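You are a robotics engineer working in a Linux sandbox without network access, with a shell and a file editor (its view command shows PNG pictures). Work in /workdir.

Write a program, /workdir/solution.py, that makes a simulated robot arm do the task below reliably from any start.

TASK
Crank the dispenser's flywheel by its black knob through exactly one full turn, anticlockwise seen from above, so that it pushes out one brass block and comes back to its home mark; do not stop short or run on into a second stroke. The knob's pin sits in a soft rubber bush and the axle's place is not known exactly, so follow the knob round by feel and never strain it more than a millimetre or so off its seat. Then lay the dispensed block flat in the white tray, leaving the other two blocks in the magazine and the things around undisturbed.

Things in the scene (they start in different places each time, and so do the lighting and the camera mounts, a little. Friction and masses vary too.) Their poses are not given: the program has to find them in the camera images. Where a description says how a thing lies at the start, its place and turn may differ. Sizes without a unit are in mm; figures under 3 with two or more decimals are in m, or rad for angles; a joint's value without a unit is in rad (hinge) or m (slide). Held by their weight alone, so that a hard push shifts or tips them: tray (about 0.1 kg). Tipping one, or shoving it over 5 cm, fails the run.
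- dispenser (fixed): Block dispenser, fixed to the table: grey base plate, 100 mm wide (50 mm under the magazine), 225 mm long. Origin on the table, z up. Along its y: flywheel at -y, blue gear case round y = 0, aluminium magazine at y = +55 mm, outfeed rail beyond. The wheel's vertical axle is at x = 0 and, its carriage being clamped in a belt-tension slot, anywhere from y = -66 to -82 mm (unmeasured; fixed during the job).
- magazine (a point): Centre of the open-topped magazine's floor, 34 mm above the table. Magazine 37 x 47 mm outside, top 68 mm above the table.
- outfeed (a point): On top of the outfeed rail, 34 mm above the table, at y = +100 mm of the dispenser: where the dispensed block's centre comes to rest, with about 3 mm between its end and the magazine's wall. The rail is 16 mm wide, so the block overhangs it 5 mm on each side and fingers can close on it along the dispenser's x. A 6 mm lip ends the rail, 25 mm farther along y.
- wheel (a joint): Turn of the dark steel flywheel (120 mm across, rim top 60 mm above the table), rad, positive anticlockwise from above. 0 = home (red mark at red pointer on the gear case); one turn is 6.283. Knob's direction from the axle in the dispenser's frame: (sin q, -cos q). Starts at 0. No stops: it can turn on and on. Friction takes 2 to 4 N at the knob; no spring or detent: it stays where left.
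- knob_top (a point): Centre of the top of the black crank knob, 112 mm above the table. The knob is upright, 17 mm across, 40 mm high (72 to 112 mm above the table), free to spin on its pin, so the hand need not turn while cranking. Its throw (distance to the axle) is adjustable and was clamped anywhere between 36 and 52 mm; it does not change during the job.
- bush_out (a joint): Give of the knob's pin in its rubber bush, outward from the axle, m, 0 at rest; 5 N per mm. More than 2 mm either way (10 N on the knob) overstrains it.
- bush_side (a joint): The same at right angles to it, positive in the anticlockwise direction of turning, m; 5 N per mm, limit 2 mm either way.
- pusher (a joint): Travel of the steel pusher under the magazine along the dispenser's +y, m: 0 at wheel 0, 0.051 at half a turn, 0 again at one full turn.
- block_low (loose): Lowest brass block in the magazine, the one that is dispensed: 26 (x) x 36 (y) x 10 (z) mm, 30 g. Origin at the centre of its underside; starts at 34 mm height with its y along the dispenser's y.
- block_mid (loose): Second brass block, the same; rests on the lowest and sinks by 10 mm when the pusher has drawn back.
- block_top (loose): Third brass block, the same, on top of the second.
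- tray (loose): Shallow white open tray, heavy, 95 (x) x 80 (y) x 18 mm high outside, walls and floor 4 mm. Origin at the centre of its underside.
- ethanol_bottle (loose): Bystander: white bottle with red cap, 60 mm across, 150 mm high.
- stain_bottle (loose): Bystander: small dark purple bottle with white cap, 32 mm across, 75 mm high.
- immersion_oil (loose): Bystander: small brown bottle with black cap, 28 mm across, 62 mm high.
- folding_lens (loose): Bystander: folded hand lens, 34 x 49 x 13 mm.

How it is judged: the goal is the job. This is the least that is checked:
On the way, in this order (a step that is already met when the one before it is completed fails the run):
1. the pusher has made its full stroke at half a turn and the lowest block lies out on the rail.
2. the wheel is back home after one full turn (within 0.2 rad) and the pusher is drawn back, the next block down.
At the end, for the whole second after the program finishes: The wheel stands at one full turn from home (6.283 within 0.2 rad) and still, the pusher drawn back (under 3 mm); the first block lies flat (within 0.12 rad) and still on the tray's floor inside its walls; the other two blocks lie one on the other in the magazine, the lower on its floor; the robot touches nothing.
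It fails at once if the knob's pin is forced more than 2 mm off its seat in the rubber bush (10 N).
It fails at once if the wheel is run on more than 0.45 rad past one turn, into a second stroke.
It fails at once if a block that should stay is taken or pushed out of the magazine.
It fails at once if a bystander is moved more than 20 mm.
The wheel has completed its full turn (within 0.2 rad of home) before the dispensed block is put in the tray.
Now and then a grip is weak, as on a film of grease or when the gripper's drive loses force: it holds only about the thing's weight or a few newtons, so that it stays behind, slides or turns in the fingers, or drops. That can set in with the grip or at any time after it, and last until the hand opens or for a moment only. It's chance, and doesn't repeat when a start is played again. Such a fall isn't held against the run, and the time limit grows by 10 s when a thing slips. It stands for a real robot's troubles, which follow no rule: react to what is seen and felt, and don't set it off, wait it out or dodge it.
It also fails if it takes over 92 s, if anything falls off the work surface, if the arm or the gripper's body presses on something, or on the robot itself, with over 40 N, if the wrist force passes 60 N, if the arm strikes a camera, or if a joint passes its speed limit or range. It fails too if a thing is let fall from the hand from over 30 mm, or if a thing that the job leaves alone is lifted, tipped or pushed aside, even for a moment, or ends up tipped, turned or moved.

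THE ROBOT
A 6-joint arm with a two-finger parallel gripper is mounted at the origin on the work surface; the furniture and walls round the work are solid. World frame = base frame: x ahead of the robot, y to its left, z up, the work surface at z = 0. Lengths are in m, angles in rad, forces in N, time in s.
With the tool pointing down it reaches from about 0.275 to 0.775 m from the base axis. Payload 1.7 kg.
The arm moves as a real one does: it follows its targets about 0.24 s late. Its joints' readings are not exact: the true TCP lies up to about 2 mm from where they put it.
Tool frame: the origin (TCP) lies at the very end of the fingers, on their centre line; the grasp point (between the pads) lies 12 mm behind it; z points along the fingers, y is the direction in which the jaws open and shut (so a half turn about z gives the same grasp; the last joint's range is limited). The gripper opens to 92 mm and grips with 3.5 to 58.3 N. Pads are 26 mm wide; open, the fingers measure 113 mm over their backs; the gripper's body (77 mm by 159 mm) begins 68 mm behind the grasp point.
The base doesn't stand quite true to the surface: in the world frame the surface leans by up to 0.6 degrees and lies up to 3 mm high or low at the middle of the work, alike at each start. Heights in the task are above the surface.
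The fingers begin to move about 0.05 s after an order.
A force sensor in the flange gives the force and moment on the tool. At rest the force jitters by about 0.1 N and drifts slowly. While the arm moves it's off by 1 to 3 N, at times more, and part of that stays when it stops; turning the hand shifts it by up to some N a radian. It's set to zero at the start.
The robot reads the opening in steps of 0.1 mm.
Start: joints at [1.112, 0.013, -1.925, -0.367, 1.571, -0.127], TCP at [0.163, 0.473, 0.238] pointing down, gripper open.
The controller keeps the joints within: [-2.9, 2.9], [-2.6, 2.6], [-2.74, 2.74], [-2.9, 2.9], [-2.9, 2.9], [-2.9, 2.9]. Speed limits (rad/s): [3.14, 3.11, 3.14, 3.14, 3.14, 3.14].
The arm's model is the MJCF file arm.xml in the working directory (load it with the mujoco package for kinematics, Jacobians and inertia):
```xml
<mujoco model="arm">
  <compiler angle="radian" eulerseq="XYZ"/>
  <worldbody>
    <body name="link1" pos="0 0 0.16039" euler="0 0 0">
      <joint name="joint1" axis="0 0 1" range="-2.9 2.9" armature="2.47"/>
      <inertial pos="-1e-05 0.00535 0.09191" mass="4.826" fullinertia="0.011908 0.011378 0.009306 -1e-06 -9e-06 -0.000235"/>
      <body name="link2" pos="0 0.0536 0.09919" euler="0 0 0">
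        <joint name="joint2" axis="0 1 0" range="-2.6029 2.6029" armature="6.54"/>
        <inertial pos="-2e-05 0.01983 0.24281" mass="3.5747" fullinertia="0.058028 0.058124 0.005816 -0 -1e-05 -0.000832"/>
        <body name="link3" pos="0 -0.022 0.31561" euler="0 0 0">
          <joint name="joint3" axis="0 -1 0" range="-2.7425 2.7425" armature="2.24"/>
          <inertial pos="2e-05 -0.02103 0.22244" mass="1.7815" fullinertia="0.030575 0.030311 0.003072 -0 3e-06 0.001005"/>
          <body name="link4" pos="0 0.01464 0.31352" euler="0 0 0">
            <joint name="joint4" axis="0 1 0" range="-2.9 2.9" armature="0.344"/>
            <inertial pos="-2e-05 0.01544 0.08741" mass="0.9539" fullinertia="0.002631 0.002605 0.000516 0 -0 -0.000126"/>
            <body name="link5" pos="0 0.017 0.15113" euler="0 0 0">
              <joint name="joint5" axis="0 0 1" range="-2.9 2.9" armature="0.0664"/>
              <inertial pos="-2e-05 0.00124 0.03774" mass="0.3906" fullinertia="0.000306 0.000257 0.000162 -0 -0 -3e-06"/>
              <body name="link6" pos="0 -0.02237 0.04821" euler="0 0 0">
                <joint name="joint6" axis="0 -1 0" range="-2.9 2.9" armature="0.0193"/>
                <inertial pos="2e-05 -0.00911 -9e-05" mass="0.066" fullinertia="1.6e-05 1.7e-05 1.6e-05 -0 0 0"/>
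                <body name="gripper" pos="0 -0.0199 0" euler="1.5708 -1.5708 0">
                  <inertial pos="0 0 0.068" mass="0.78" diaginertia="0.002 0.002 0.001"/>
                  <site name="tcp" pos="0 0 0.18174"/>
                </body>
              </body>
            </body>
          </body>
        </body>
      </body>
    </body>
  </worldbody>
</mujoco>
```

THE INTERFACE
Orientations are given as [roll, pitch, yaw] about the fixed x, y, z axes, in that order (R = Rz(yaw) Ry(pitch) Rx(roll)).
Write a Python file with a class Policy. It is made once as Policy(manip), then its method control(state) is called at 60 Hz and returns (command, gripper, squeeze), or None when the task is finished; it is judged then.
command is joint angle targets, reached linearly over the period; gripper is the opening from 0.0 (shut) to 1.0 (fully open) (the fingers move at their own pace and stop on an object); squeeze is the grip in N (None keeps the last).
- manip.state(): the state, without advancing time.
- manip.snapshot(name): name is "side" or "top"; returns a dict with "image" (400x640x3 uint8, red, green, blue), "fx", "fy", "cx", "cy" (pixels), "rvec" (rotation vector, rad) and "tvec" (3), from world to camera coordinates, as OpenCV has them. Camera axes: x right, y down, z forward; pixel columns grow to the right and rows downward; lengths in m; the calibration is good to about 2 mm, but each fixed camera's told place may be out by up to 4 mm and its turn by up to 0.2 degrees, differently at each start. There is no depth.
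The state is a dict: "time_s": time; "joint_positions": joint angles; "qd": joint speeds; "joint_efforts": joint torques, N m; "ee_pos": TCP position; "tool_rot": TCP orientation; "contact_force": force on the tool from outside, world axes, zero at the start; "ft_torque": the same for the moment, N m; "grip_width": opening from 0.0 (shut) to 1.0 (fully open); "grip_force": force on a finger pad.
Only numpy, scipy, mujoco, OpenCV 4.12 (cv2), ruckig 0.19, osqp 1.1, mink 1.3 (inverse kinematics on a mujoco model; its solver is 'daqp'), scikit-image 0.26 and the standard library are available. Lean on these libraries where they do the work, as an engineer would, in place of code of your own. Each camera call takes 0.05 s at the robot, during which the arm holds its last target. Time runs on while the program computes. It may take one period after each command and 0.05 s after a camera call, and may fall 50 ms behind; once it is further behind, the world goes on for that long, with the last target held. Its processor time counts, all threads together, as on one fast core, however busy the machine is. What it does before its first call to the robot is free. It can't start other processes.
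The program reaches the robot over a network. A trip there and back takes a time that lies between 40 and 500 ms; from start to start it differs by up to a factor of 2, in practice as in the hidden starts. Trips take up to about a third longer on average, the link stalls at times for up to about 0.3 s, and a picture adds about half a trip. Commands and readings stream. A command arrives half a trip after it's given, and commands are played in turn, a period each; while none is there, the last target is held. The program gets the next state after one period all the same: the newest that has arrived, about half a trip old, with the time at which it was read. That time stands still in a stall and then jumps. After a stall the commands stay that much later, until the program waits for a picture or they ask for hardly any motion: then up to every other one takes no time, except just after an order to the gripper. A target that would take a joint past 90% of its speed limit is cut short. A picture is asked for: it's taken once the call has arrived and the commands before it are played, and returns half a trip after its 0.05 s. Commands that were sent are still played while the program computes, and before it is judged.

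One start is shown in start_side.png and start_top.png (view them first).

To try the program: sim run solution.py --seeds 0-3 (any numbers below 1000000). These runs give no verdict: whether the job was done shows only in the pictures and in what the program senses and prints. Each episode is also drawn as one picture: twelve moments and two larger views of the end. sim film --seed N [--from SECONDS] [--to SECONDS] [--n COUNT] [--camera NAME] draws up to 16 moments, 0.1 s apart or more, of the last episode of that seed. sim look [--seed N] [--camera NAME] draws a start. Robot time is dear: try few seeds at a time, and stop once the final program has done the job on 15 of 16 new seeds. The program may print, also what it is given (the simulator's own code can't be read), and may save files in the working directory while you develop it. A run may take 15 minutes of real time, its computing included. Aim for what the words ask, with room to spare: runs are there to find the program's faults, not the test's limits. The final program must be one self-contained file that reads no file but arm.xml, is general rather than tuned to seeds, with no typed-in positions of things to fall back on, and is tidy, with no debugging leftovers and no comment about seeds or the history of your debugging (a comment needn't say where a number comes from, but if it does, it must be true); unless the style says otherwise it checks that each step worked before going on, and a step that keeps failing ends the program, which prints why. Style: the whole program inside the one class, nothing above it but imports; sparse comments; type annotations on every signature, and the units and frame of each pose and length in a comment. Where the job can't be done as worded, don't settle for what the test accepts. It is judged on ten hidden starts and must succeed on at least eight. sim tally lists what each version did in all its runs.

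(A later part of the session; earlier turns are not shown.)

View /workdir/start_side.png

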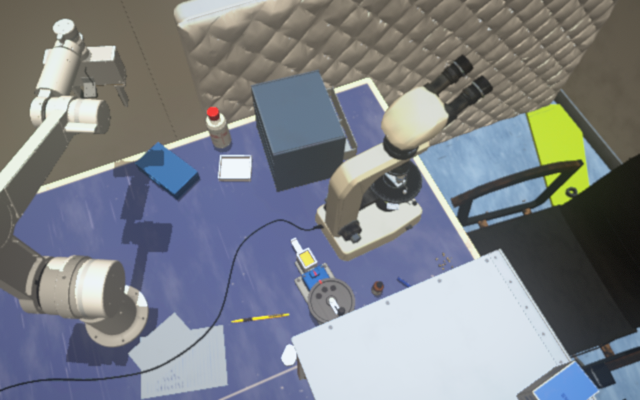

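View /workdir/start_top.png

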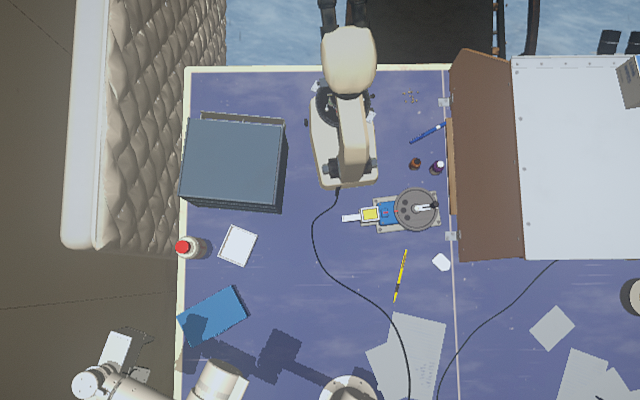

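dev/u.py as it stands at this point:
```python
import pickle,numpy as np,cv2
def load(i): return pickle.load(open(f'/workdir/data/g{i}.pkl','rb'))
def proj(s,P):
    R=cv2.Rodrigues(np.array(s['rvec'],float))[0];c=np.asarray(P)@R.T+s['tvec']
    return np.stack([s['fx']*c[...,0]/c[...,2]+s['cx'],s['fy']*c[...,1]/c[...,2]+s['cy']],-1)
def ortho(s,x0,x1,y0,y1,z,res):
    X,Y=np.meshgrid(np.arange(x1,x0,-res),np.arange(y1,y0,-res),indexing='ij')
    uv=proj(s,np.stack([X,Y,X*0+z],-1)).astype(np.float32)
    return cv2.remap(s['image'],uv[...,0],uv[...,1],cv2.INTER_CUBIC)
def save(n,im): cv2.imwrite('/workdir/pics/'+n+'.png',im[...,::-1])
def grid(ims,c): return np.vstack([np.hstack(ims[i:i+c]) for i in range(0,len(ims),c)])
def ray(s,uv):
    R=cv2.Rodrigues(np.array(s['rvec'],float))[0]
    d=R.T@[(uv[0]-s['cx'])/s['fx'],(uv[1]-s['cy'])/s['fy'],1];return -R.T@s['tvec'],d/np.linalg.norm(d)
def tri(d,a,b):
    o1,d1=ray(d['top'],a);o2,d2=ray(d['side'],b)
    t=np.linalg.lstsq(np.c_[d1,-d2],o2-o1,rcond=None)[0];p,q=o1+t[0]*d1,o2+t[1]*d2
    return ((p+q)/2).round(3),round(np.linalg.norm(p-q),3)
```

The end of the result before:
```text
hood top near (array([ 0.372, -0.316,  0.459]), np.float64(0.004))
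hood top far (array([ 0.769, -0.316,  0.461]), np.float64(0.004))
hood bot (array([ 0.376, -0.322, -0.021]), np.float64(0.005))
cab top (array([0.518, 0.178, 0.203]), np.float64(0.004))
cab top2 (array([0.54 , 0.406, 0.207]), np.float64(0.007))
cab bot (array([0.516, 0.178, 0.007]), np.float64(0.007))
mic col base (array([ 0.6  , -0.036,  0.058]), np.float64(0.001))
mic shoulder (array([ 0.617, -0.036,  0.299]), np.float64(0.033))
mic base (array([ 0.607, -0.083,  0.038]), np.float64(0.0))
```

```bash
cd /workdir/dev; python -c "
from u import *
ims=[]
for i in (0,4):
  d=load(i)
  for n in ('top','side'):
    s=d[n]; c=proj(s,[0.62,-0.02,0.16]).astype(int); K=8
    x0,y0=c[0]-50,c[1]-50
    im=cv2.resize(s['image'][y0:y0+100,x0:x0+100],None,fx=K,fy=K,interpolation=cv2.INTER_CUBIC)
    for z in (0.05,0.1,0.15,0.2,0.25):
      for y in (-0.035,0.01):
        for x,col in ((0.6,(255,0,0)),(0.62,(0,255,0))):
          p=(proj(s,[x,y,z])-[x0,y0]+.5)*K
          cv2.circle(im,tuple(int(v) for v in p),3,col,-1)
    ims.append(im)
save('a',grid(ims,2))
"
```

View /workdir/pics/a.png

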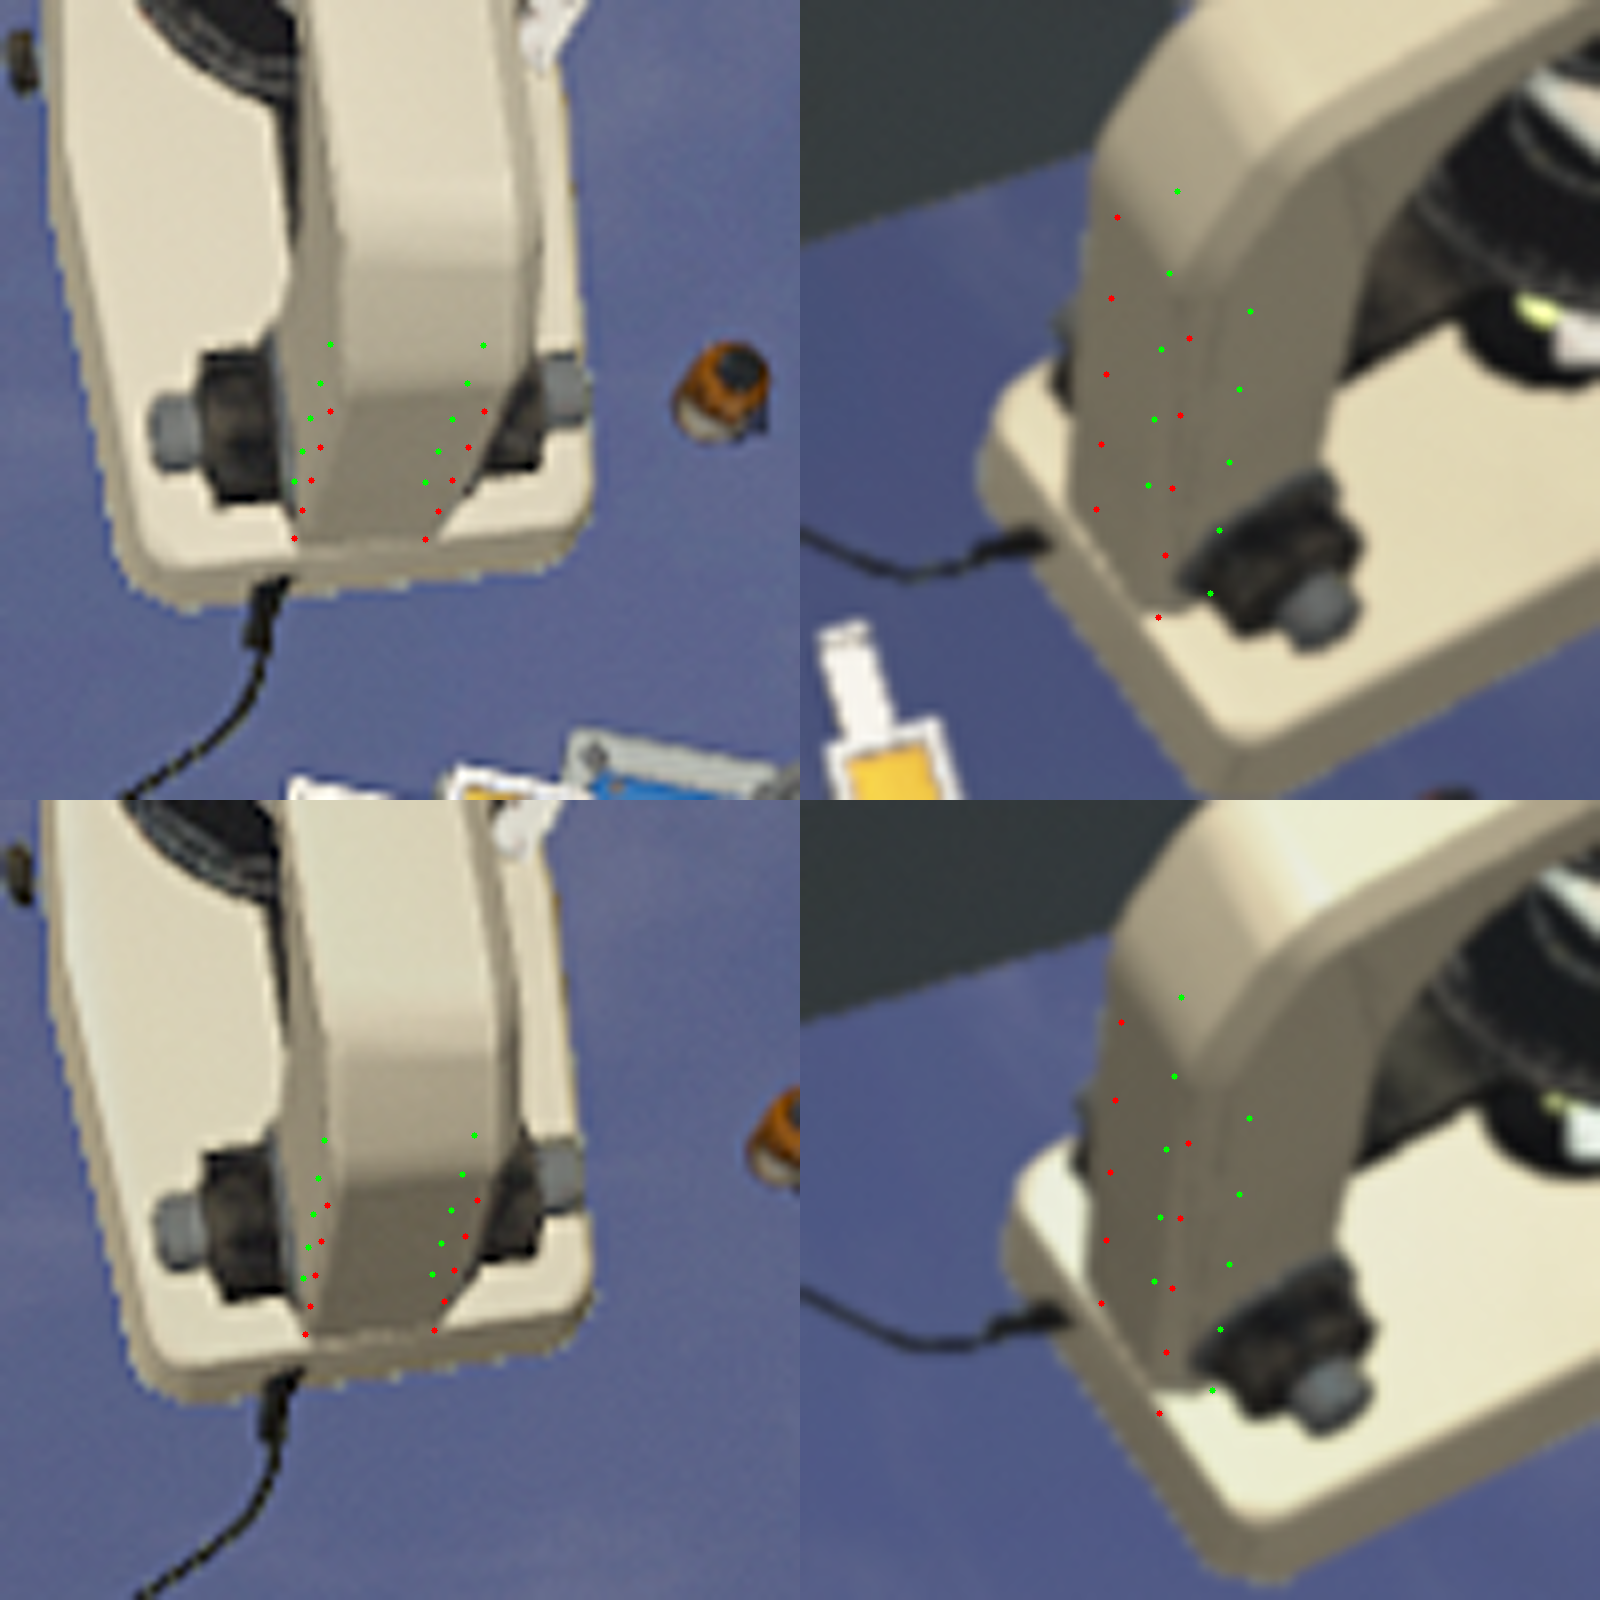

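```bash
cd /workdir/dev; python -c "
from u import *
ims=[]
for i in range(12):
  o=ortho(load(i)['top'],0.2,0.75,-0.35,0.55,0.0,0.0016).astype(np.float32)
  o=cv2.GaussianBlur(o,(0,0),1.2)
  r,g,b=o.transpose(2,0,1);s=r+g+b+1
  bl=(b-(r+g)/2)/s; ye=((r+g)/2-b)/s; re=(r-g)/s
  if i in(0,1,4,6,9,11):
    ims+= [np.clip(np.dstack([(b-g)/s*1500+50]*3),0,255).astype(np.uint8),np.clip(np.dstack([ye*800]*3),0,255).astype(np.uint8),np.clip(np.dstack([re*800+80]*3),0,255).astype(np.uint8)]
  print(i,[o[p].astype(int).tolist() for p in [(280,300),(50,150),(135,150),(80,350)]])
save('a',grid(ims,3))
"
```

View /workdir/pics/a.png

```text
0 [[92, 100, 140], [121, 132, 136], [80, 88, 104], [128, 122, 104]]
1 [[90, 97, 130], [117, 129, 125], [66, 71, 67], [118, 109, 88]]
2 [[90, 98, 139], [121, 131, 136], [63, 70, 69], [120, 114, 99]]
3 [[105, 115, 159], [110, 130, 146], [64, 71, 74], [115, 108, 91]]
4 [[89, 98, 136], [117, 133, 134], [71, 78, 89], [101, 94, 79]]
5 [[108, 115, 155], [110, 130, 148], [49, 54, 51], [105, 97, 79]]
6 [[98, 107, 155], [105, 120, 135], [66, 73, 79], [112, 107, 99]]
7 [[97, 107, 149], [112, 130, 144], [58, 64, 71], [102, 96, 82]]
8 [[107, 113, 149], [108, 130, 146], [58, 63, 60], [114, 103, 83]]
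9 [[89, 94, 129], [119, 127, 127], [79, 83, 82], [133, 124, 105]]
10 [[100, 110, 151], [111, 129, 143], [93, 103, 140], [110, 103, 87]]
11 [[88, 96, 136], [119, 131, 134], [67, 72, 75], [114, 107, 91]]
```

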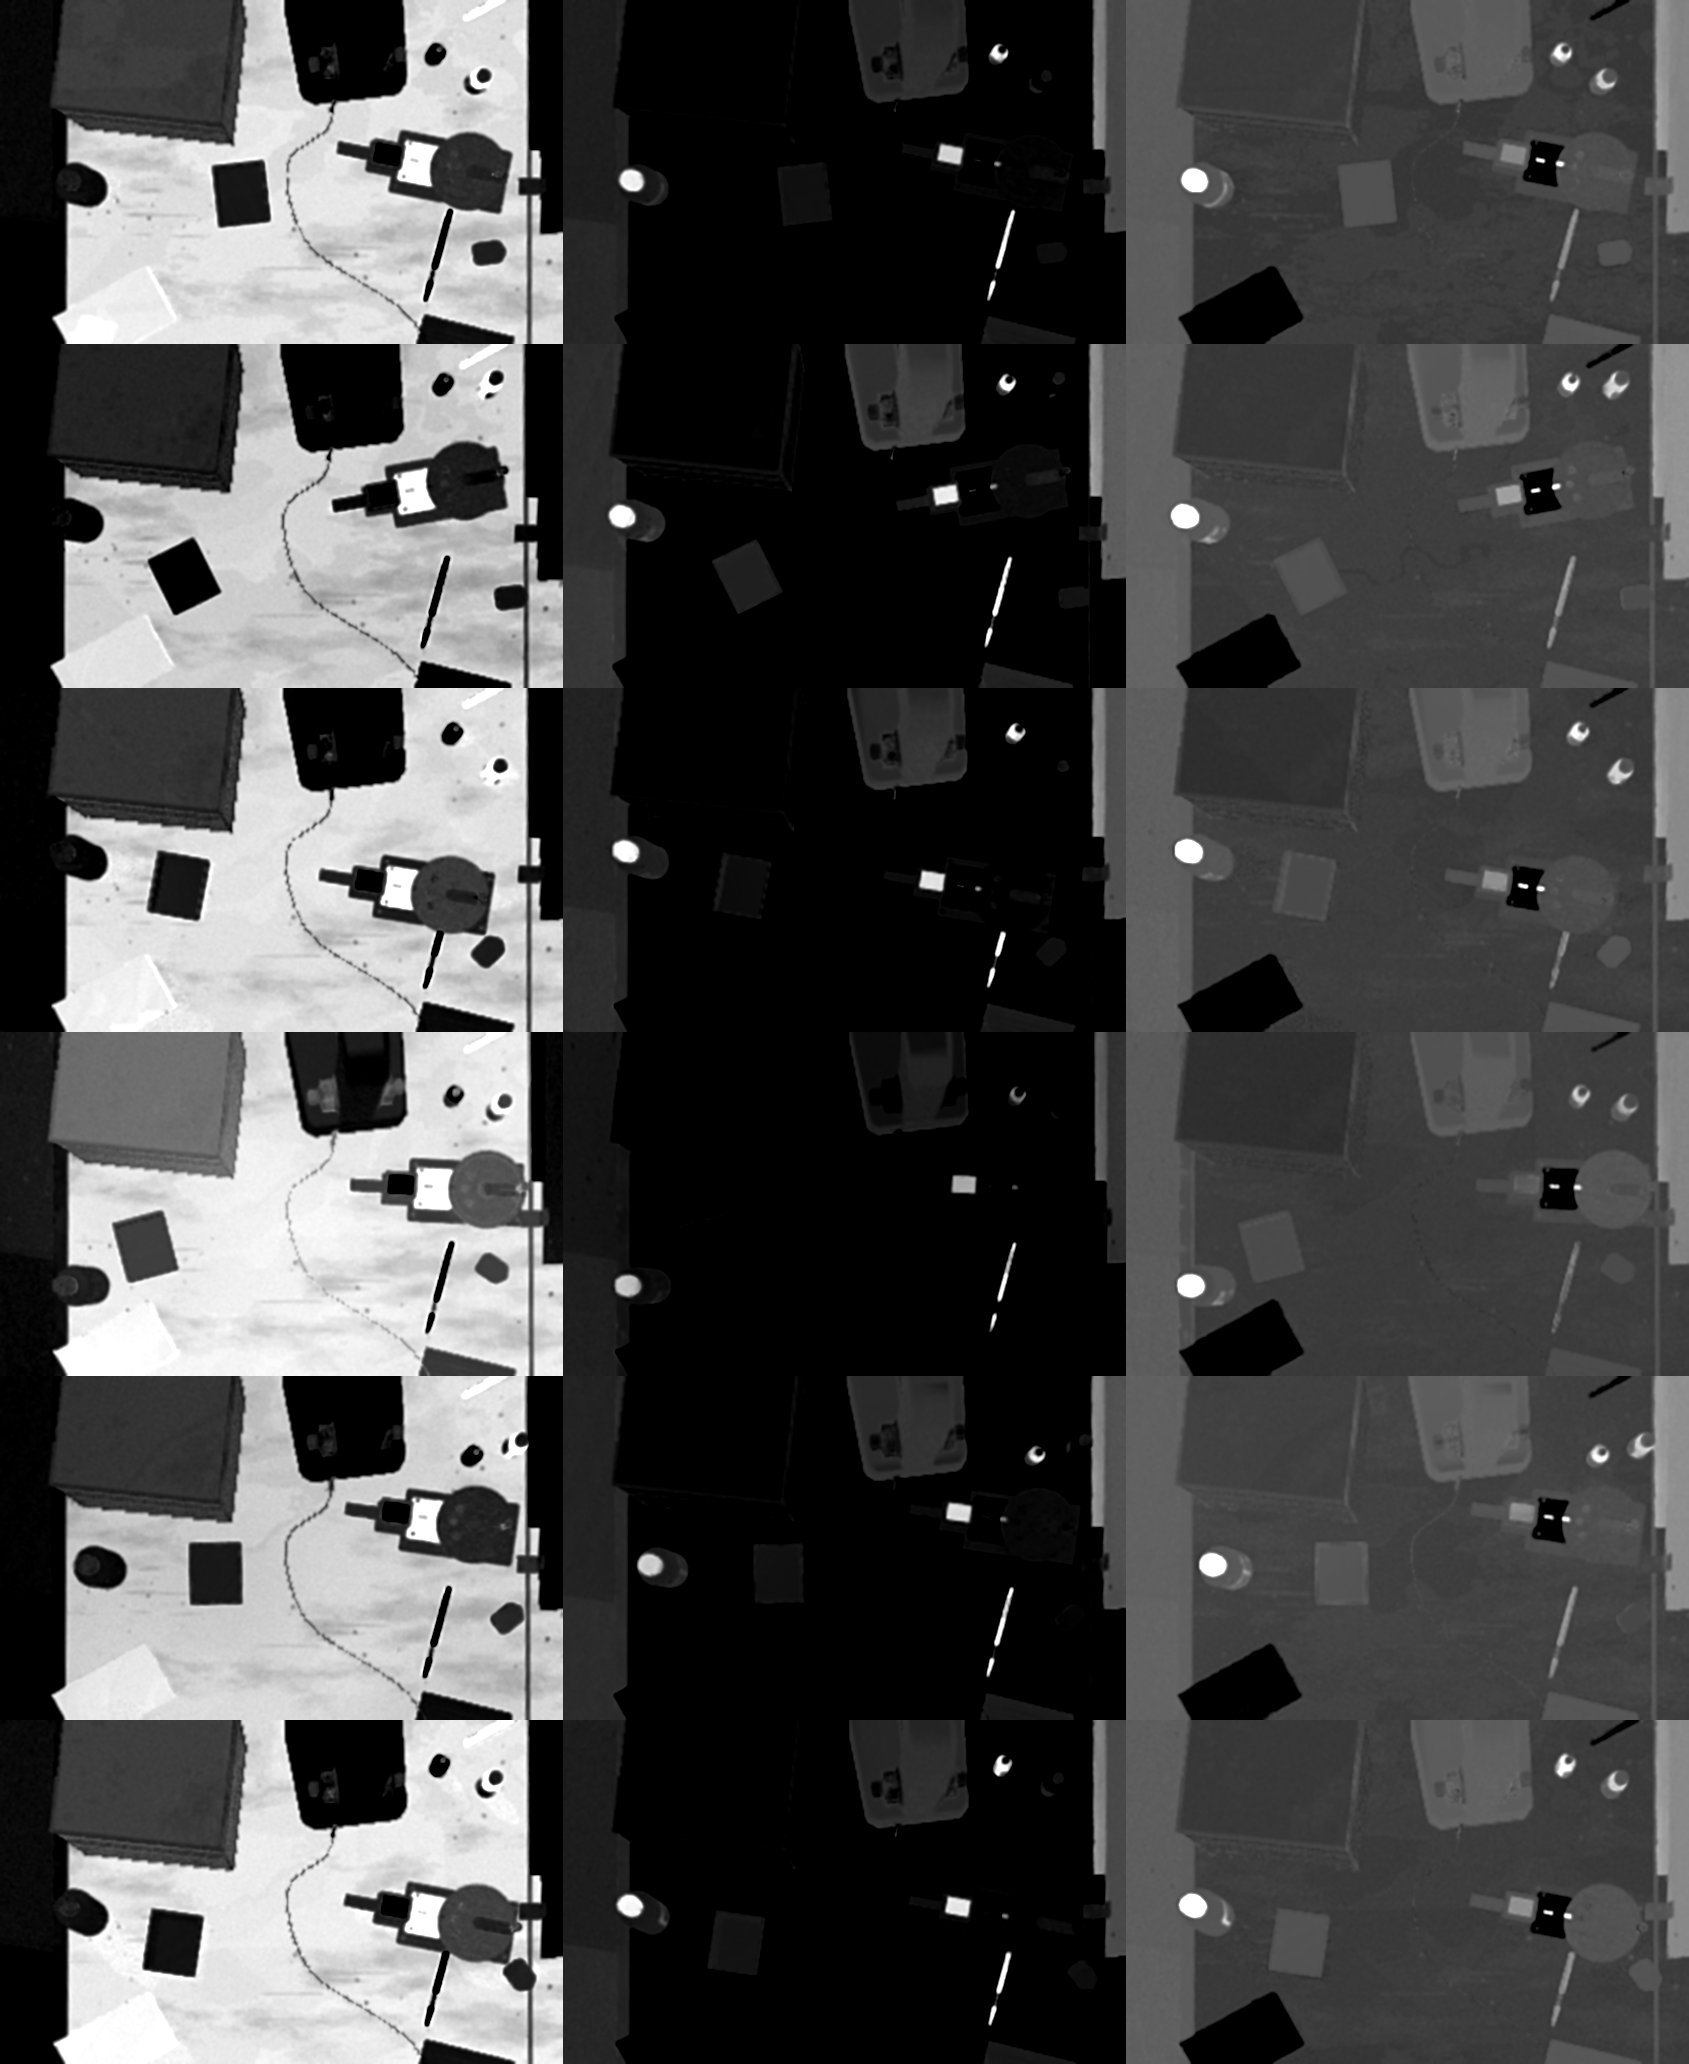

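```bash
cd /workdir/dev; cat > p1.py <<'E'
from u import *
from scipy import ndimage, optimize
from skimage import measure
def samp(s,xy,z):
    uv=proj(s,np.concatenate([xy,np.full(xy.shape[:-1]+(1,),z)],-1)).astype(np.float32)
    return cv2.remap(s['image'].astype(np.float32),uv[...,0],uv[...,1],cv2.INTER_CUBIC)
def G(c,h,res): 
    a=np.arange(-h,h,res);return np.stack(np.meshgrid(c[0]+a,c[1]+a,indexing='ij'),-1)
ims=[]
for i in range(12):
  d=load(i);out=[]
  for n in('top','side'):
    s=d[n];g=G((0.5,-0.08),0.08,0.0007);o=samp(s,g,0.064);r,gg,b=o.transpose(2,0,1);S=o.sum(-1)+1
    y=(np.minimum(r,gg)-b)
    lab,k=ndimage.label(y/S>0.1);l=np.argmax(np.bincount(lab.ravel())[1:])+1
    m=(y>0.5*np.median(y[lab==l]))&ndimage.binary_dilation(lab==l,iterations=4)
    c=g[m].mean(0);rect=cv2.minAreaRect((g[m]*1000).astype(np.float32))
    g2=G(c,0.075,0.001);o2=samp(s,g2,0.05);m2=(o2[...,1]-o2[...,0])/(o2.sum(-1)+1)>0.12
    u=g2[m2].mean(0)-c;u/=np.linalg.norm(u)
    th=np.linspace(0,2*np.pi,120,endpoint=False);U=np.c_[np.cos(th),np.sin(th)]
    def cost(p):
        I=samp(s,p[:2]+(p[2]+np.array([-.0035,0,.0035]))[:,None,None]*U,0.06).mean(-1)
        return -np.clip((np.minimum(I[0],I[2])-I[1])/(I[1]+10),-.1,.4).mean()
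    best=min((cost(np.r_[c+u*a+np.array([-u[1],u[0]])*bb,0.052]),a,bb) for a in np.arange(.115,.143,.002) for bb in np.arange(-.02,.021,.002))
    p0=np.r_[c+u*best[1]+np.array([-u[1],u[0]])*best[2],0.052]
    R=optimize.minimize(cost,p0,method='Nelder-Mead',options=dict(initial_simplex=p0+np.r_[np.zeros((1,3)),np.eye(3)*.001],xatol=2e-5,fatol=1e-4));w=R.x[:2]
    u=(c-w);L=np.linalg.norm(u);u/=L
    print(i,n,(c*1e3).round(1),np.round(rect[1],1),(R.x*1e3).round(1),round(R.fun,2),'L',round(L*1e3,1),'yaw',round(np.degrees(np.arctan2(-u[0],u[1])),2),'out',((c+.045*u)*1e3).round(0))
    if n=='top':
        a=np.arange(-.035,.035,.00025);bb=np.arange(-.075,.065,.00025)
        im=samp(s,w+a[:,None,None]*np.array([u[1],-u[0]])-bb[None,:,None]*u,0.112);ims.append(np.clip(im*1.5,0,255).astype(np.uint8))
save('a',grid(ims,3))
E
python p1.py
```

View /workdir/pics/a.png

```text
0 top [496.4 -62. ] [36.5 26.2] [ 471.2 -187.1   51.5] -0.25 L 127.6 yaw -11.37 out [505. -18.]
0 side [490.6 -60.8] [35.3 25.5] [ 465.6 -186.9   51.3] -0.14 L 128.6 yaw -11.21 out [499. -17.]
1 top [501.7 -55.4] [27.  36.5] [ 524.5 -182.8   51.3] -0.28 L 129.4 yaw 10.12 out [494. -11.]
1 side [505.7 -63.8] [26.2 36.1] [ 528.2 -192.4   51.3] -0.08 L 130.6 yaw 9.92 out [498. -19.]
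2 top [453.1 -48.2] [26.3 37.2] [ 457.  -174.3   51.4] -0.28 L 126.2 yaw 1.8 out [452.  -3.]
2 side [454.  -47.9] [25.4 35. ] [ 457.8 -174.8   51.3] -0.14 L 126.9 yaw 1.7 out [453.  -3.]
3 top [501.3 -66. ] [36.7 26.8] [ 480.1 -184.8   51.1] -0.3 L 120.7 yaw -10.11 out [509. -22.]
3 side [504.4 -69.4] [34.8 25.2] [ 483.8 -189.9   51.2] -0.12 L 122.2 yaw -9.74 out [512. -25.]
4 top [436.9 -35.3] [36.8 27.3] [ 416.1 -158.6   51.7] -0.25 L 125.1 yaw -9.57 out [444.   9.]
4 side [437.1 -31.3] [35.8 26.8] [ 416.5 -156.6   51.5] -0.21 L 127.0 yaw -9.33 out [444.  13.]
5 top [495.4 -71.1] [37.2 26.8] [ 483.3 -198.    51.4] -0.3 L 127.5 yaw -5.45 out [500. -26.]
5 side [495.5 -71.1] [35.4 25.7] [ 484.1 -200.5   51.6] -0.13 L 129.9 yaw -5.06 out [500. -26.]
6 top [499.  -84.1] [35.7 26.6] [ 492.  -216.9   51.6] -0.29 L 133.0 yaw -3.02 out [501. -39.]
6 side [500.9 -80.7] [34.8 25.5] [ 493.5 -214.6   51.3] -0.11 L 134.1 yaw -3.19 out [503. -36.]
7 top [502.  -78.5] [36.2 27.3] [ 488.3 -200.6   51.3] -0.31 L 122.9 yaw -6.38 out [507. -34.]
7 side [498.2 -78.2] [35.1 25.6] [ 484.2 -202.4   51.4] -0.11 L 125.1 yaw -6.4 out [503. -33.]
8 top [511.  -40.9] [26.6 36.5] [ 524.8 -166.6   51.5] -0.31 L 126.5 yaw 6.26 out [506.   4.]
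8 side [512.1 -46.4] [25.  34.9] [ 526.  -173.5   51.3] -0.12 L 127.9 yaw 6.27 out [507.  -2.]
9 top [523.4 -75.7] [36.5 26.5] [ 505.4 -198.2   51.3] -0.25 L 123.8 yaw -8.37 out [530. -31.]
9 side [521.8 -73.2] [36.  26.5] [nan nan 52.] -0.0 L nan yaw nan out [nan nan]
10 top [513.7 -62.3] [27.2 37. ] [ 526.6 -185.9   51.3] -0.28 L 124.3 yaw 5.99 out [509. -18.]
10 side [505.  -61.2] [25.3 34.4] [ 518.5 -186.2   51.3] -0.1 L 125.7 yaw 6.19 out [500. -16.]
11 top [446.  -74.1] [35.7 26.3] [ 421.5 -199.9   51.4] -0.25 L 128.1 yaw -11.02 out [455. -30.]
11 side [454.2 -72.3] [35.1 25.9] [ 429.6 -200.    51.4] -0.08 L 130.0 yaw -10.91 out [463. -28.]
/workdir/dev/p1.py:19: RuntimeWarning: Mean of empty slice.
  u=g2[m2].mean(0)-c;u/=np.linalg.norm(u)
numpy/_core/_methods.py:136: RuntimeWarning: invalid value encountered in divide
  ret = um.true_divide(
```

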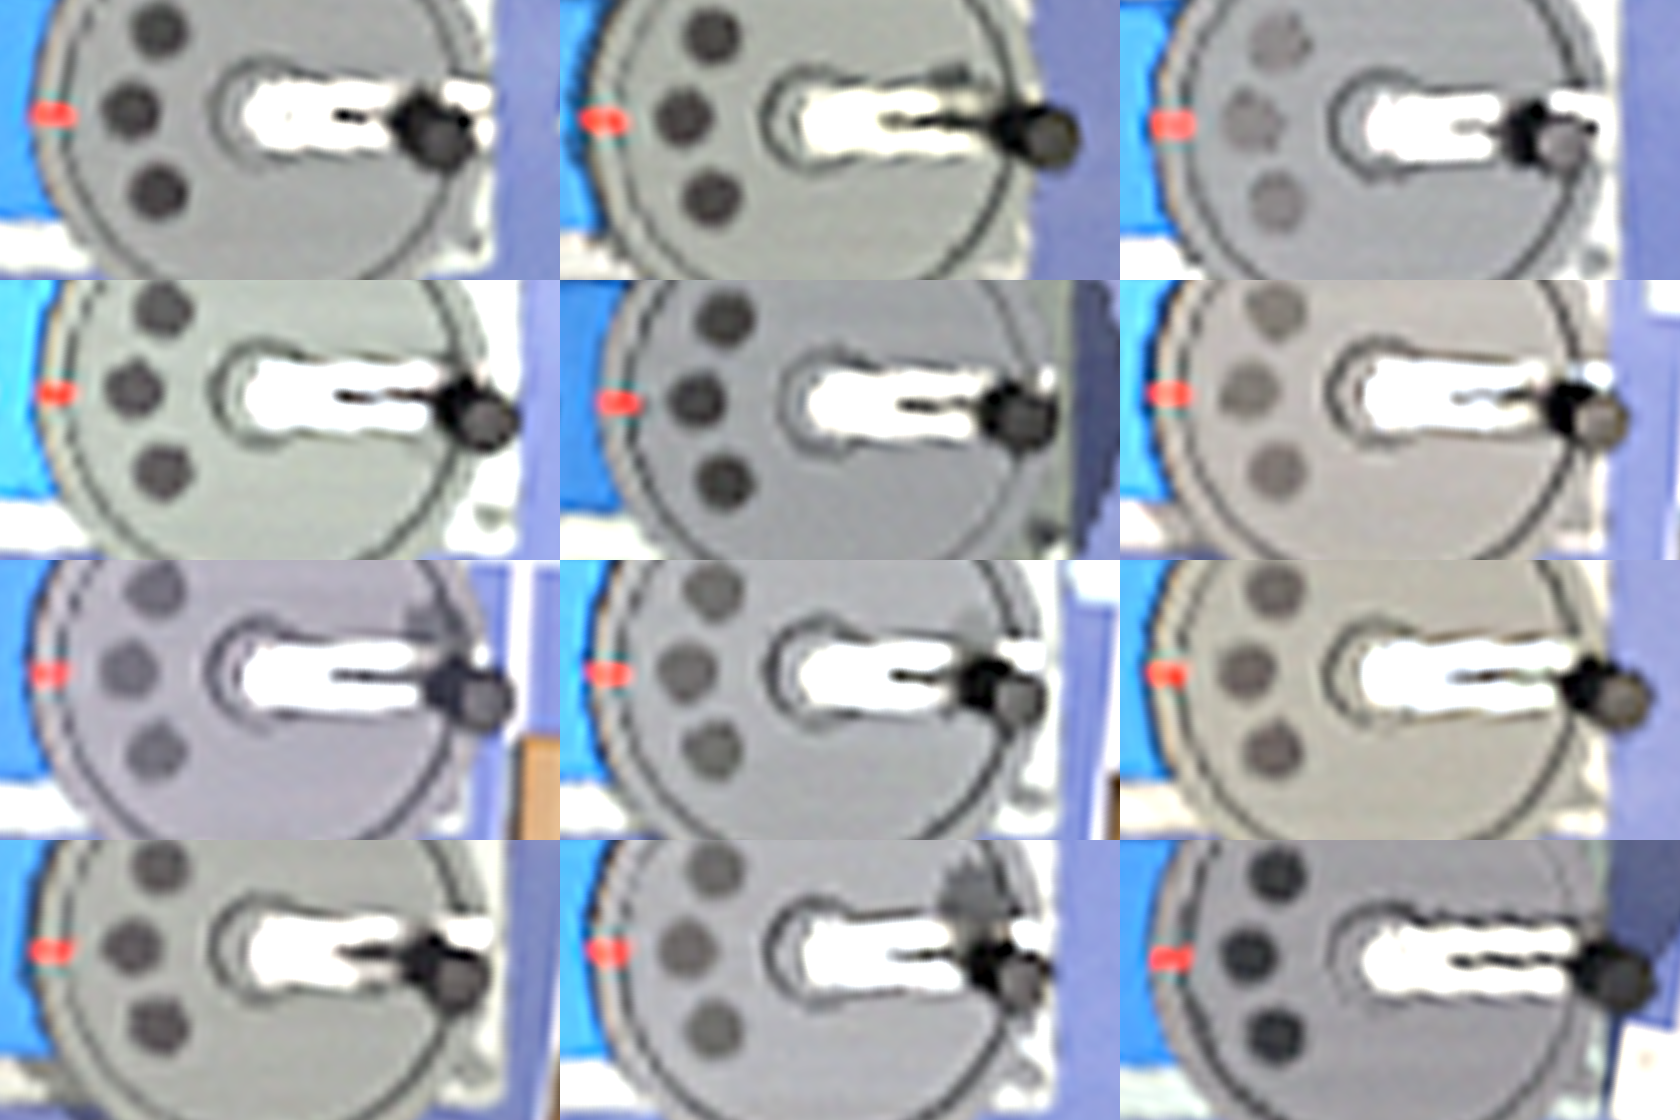

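```bash
cd /workdir/dev; cat > exp1.py <<'E'
import numpy as np, mujoco, mink, ruckig, pickle
from scipy.spatial.transform import Rotation
class Policy:
    def __init__(s,m):
        s.m=m; s.model=mujoco.MjModel.from_xml_path('arm.xml'); s.cfg=mink.Configuration(s.model)
        s.task=mink.FrameTask('tcp','site',1.,1.); s.g=1.; s.sq=10.; s.run=None; s.log=[]; s.tag=''
    def control(s,st):
        s.s=st
        if s.run is None:
            s.cfg.update(st['joint_positions']); s.pose=np.r_[st['ee_pos'],st['tool_rot'][2]-np.pi/2,0]; s.run=s.job()
        try: next(s.run)
        except StopIteration:
            pickle.dump(s.log,open('/workdir/data/exp1.pkl','wb')); return None
        R=Rotation.from_euler('ZY',[s.pose[3],-s.pose[4]]).as_matrix()@np.array([[0,1,0],[1,0,0],[0,0,-1.]])
        s.task.set_target(mink.SE3.from_rotation_and_translation(mink.SO3.from_matrix(R),s.pose[:3]))
        for _ in range(2): s.cfg.integrate_inplace(mink.solve_ik(s.cfg,[s.task],1.,'daqp',1e-9),1.)
        s.log.append((s.tag,dict(st),s.pose.copy(),s.g,s.cfg.q.copy()))
        return s.cfg.q.copy(),s.g,s.sq
    def move(s,p,v=.35):
        i=ruckig.InputParameter(5);i.current_position=list(s.pose);i.target_position=list(p);i.max_velocity=[v]*3+[1.2]*2;i.max_acceleration=[.8]*3+[3]*2;i.max_jerk=[4]*3+[15]*2;i.synchronization=ruckig.Synchronization.Phase
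        t=ruckig.Trajectory(5);ruckig.Ruckig(5).calculate(i,t)
        for k in range(1,int(t.duration*60)+2):
            s.pose=np.array(t.at_time(min(k/60,t.duration))[0]); yield
    def wait(s,t):
        for _ in range(int(t*60)): yield
    def job(s):
        c=np.array([.4574,-.1745]);a=np.radians(1.8);k=c+.0365*np.array([np.sin(a),-np.cos(a)])
        s.tag='go';s.g=.5
        yield from s.move([*k,.24,0,0]); yield from s.move([*k,.135,0,0]); yield from s.wait(1.5)
        s.tag='circle'
        for f in np.linspace(0,2*np.pi,60*20):
            s.pose[:2]=c+.0365*np.array([np.sin(a+f),-np.cos(a+f)]); yield
        yield from s.wait(1.5)
        s.tag='down'; yield from s.move([*k,.085,0,0],.06); yield from s.wait(1.5)
        s.tag='close'
        for w in np.linspace(.040,.010,60*5):
            s.g=w/.092; yield
        yield from s.wait(1.5)
        s.tag='push'
        yield from s.move([k[0],k[1]+.0006,.085,0,0],.002); yield from s.wait(1.5)
        yield from s.move([k[0],k[1]-.0006,.085,0,0],.002); yield from s.wait(1.5)
        yield from s.move([k[0],k[1],.085,0,0],.002); yield from s.wait(1.)
        pickle.dump({n:s.m.snapshot(n) for n in('top','side')},open('/workdir/data/g100.pkl','wb'))
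        s.tag='open';s.g=.5; yield from s.wait(1.5)
E
cd ..; sim run dev/exp1.py --seeds 3; python -c "import matplotlib; print(matplotlib.__version__)"; ls pics
```

```text
seed 3: ran (44.15 s, 0.06 s of it while the program computed)
  peaks (forces smoothed over 0.04 s; joint_speed as a share of its limit): {'wrist_N': 5.19, 'joint_speed': 0.4}
seed 3 drawn, picture: /workdir/pics/film_13_3.png
1 run
a.png
b.png
film_13_3.png
look_1.png
Traceback (most recent call last):
  File "<string>", line 1, in <module>
    import matplotlib; print(matplotlib.__version__)
    ^^^^^^^^^^^^^^^^^
ModuleNotFoundError: No module named 'matplotlib'
```

```bash
cd /workdir/dev; cat >> u.py <<'E'
def plot(name,t,panels,W=1500,H=190):
    ims=[];t=np.asarray(t)
    for title,Y in panels:
        Y=np.asarray(Y,float).reshape(len(t),-1);im=np.full((H,W,3),255,np.uint8)
        lo,hi=np.nanmin(Y),np.nanmax(Y);hi+=1e-9
        X=(60+(t-t[0])/(t[-1]-t[0])*(W-70))
        st=10**np.floor(np.log10((hi-lo)/2));st*=2 if (hi-lo)/st>10 else 1
        for v in np.arange(np.ceil(lo/st)*st,hi,st):
            y=int(H-12-(v-lo)/(hi-lo)*(H-24));cv2.line(im,(60,y),(W,y),(150,150,150) if abs(v)<1e-9 else (225,225,225));cv2.putText(im,'%.3g'%round(v,6),(2,y+4),0,.4,(0,0,0))
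        for v in np.arange(np.ceil(t[0]),t[-1],max(1,int((t[-1]-t[0])/25))):
            x=int(60+(v-t[0])/(t[-1]-t[0])*(W-70));cv2.line(im,(x,0),(x,H),(235,235,235));cv2.putText(im,'%d'%v,(x,H-2),0,.35,(0,0,0))
        for j in range(Y.shape[1]):
            ok=np.isfinite(Y[:,j])
            cv2.polylines(im,[np.c_[X,H-12-(Y[:,j]-lo)/(hi-lo)*(H-24)][ok].astype(np.int32)],False,[(220,0,0),(0,160,0),(0,0,230),(0,0,0),(200,0,200),(0,180,180)][j%6])
        cv2.putText(im,title,(70,14),0,.5,(0,0,0));ims.append(im)
    save(name,np.vstack(ims))
E
python -c "
from u import *
L=pickle.load(open('../data/exp1.pkl','rb'))
g=lambda k:np.array([l[1][k] for l in L]);t=g('time_s');P=np.array([l[2] for l in L]);E=g('ee_pos')
i=np.arange(len(t));c=np.array([.4574,-.1745])
print([ (l[0],round(l[1]['time_s'],1)) for k,l in enumerate(L) if k==0 or L[k-1][0]!=l[0]], np.unique(np.diff(t).round(3),return_counts=True))
rad=np.clip((np.linalg.norm(E[:,:2]-c,axis=1)-.0365)*1e3,-1.5,1.5)
plot('a',t,[('F',g('contact_force')),('T',g('ft_torque')),('err mm',np.clip((E-P[:,:3])*1e3,-1.5,1.5)),('rad err',rad),('w',np.c_[g('grip_width')*92,[l[3]*92 for l in L]].clip(0,48)),('gf',g('grip_force')),('qd',g('qd').clip(-.05,.05))])
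"
```

View /workdir/pics/a.png

View /workdir/pics/film_13_3.png

```text
[('go', 0.0), ('circle', 5.0), ('down', 26.5), ('close', 29.1), ('push', 35.6), ('open', 41.0)] (array([0.   , 0.008, 0.017, 0.025, 0.033, 0.05 , 0.058, 0.083, 0.092,
       0.192, 0.225, 0.308]), array([  69,  329, 1814,  269,   61,    1,    1,    1,    1,    1,    1,
          1]))
```

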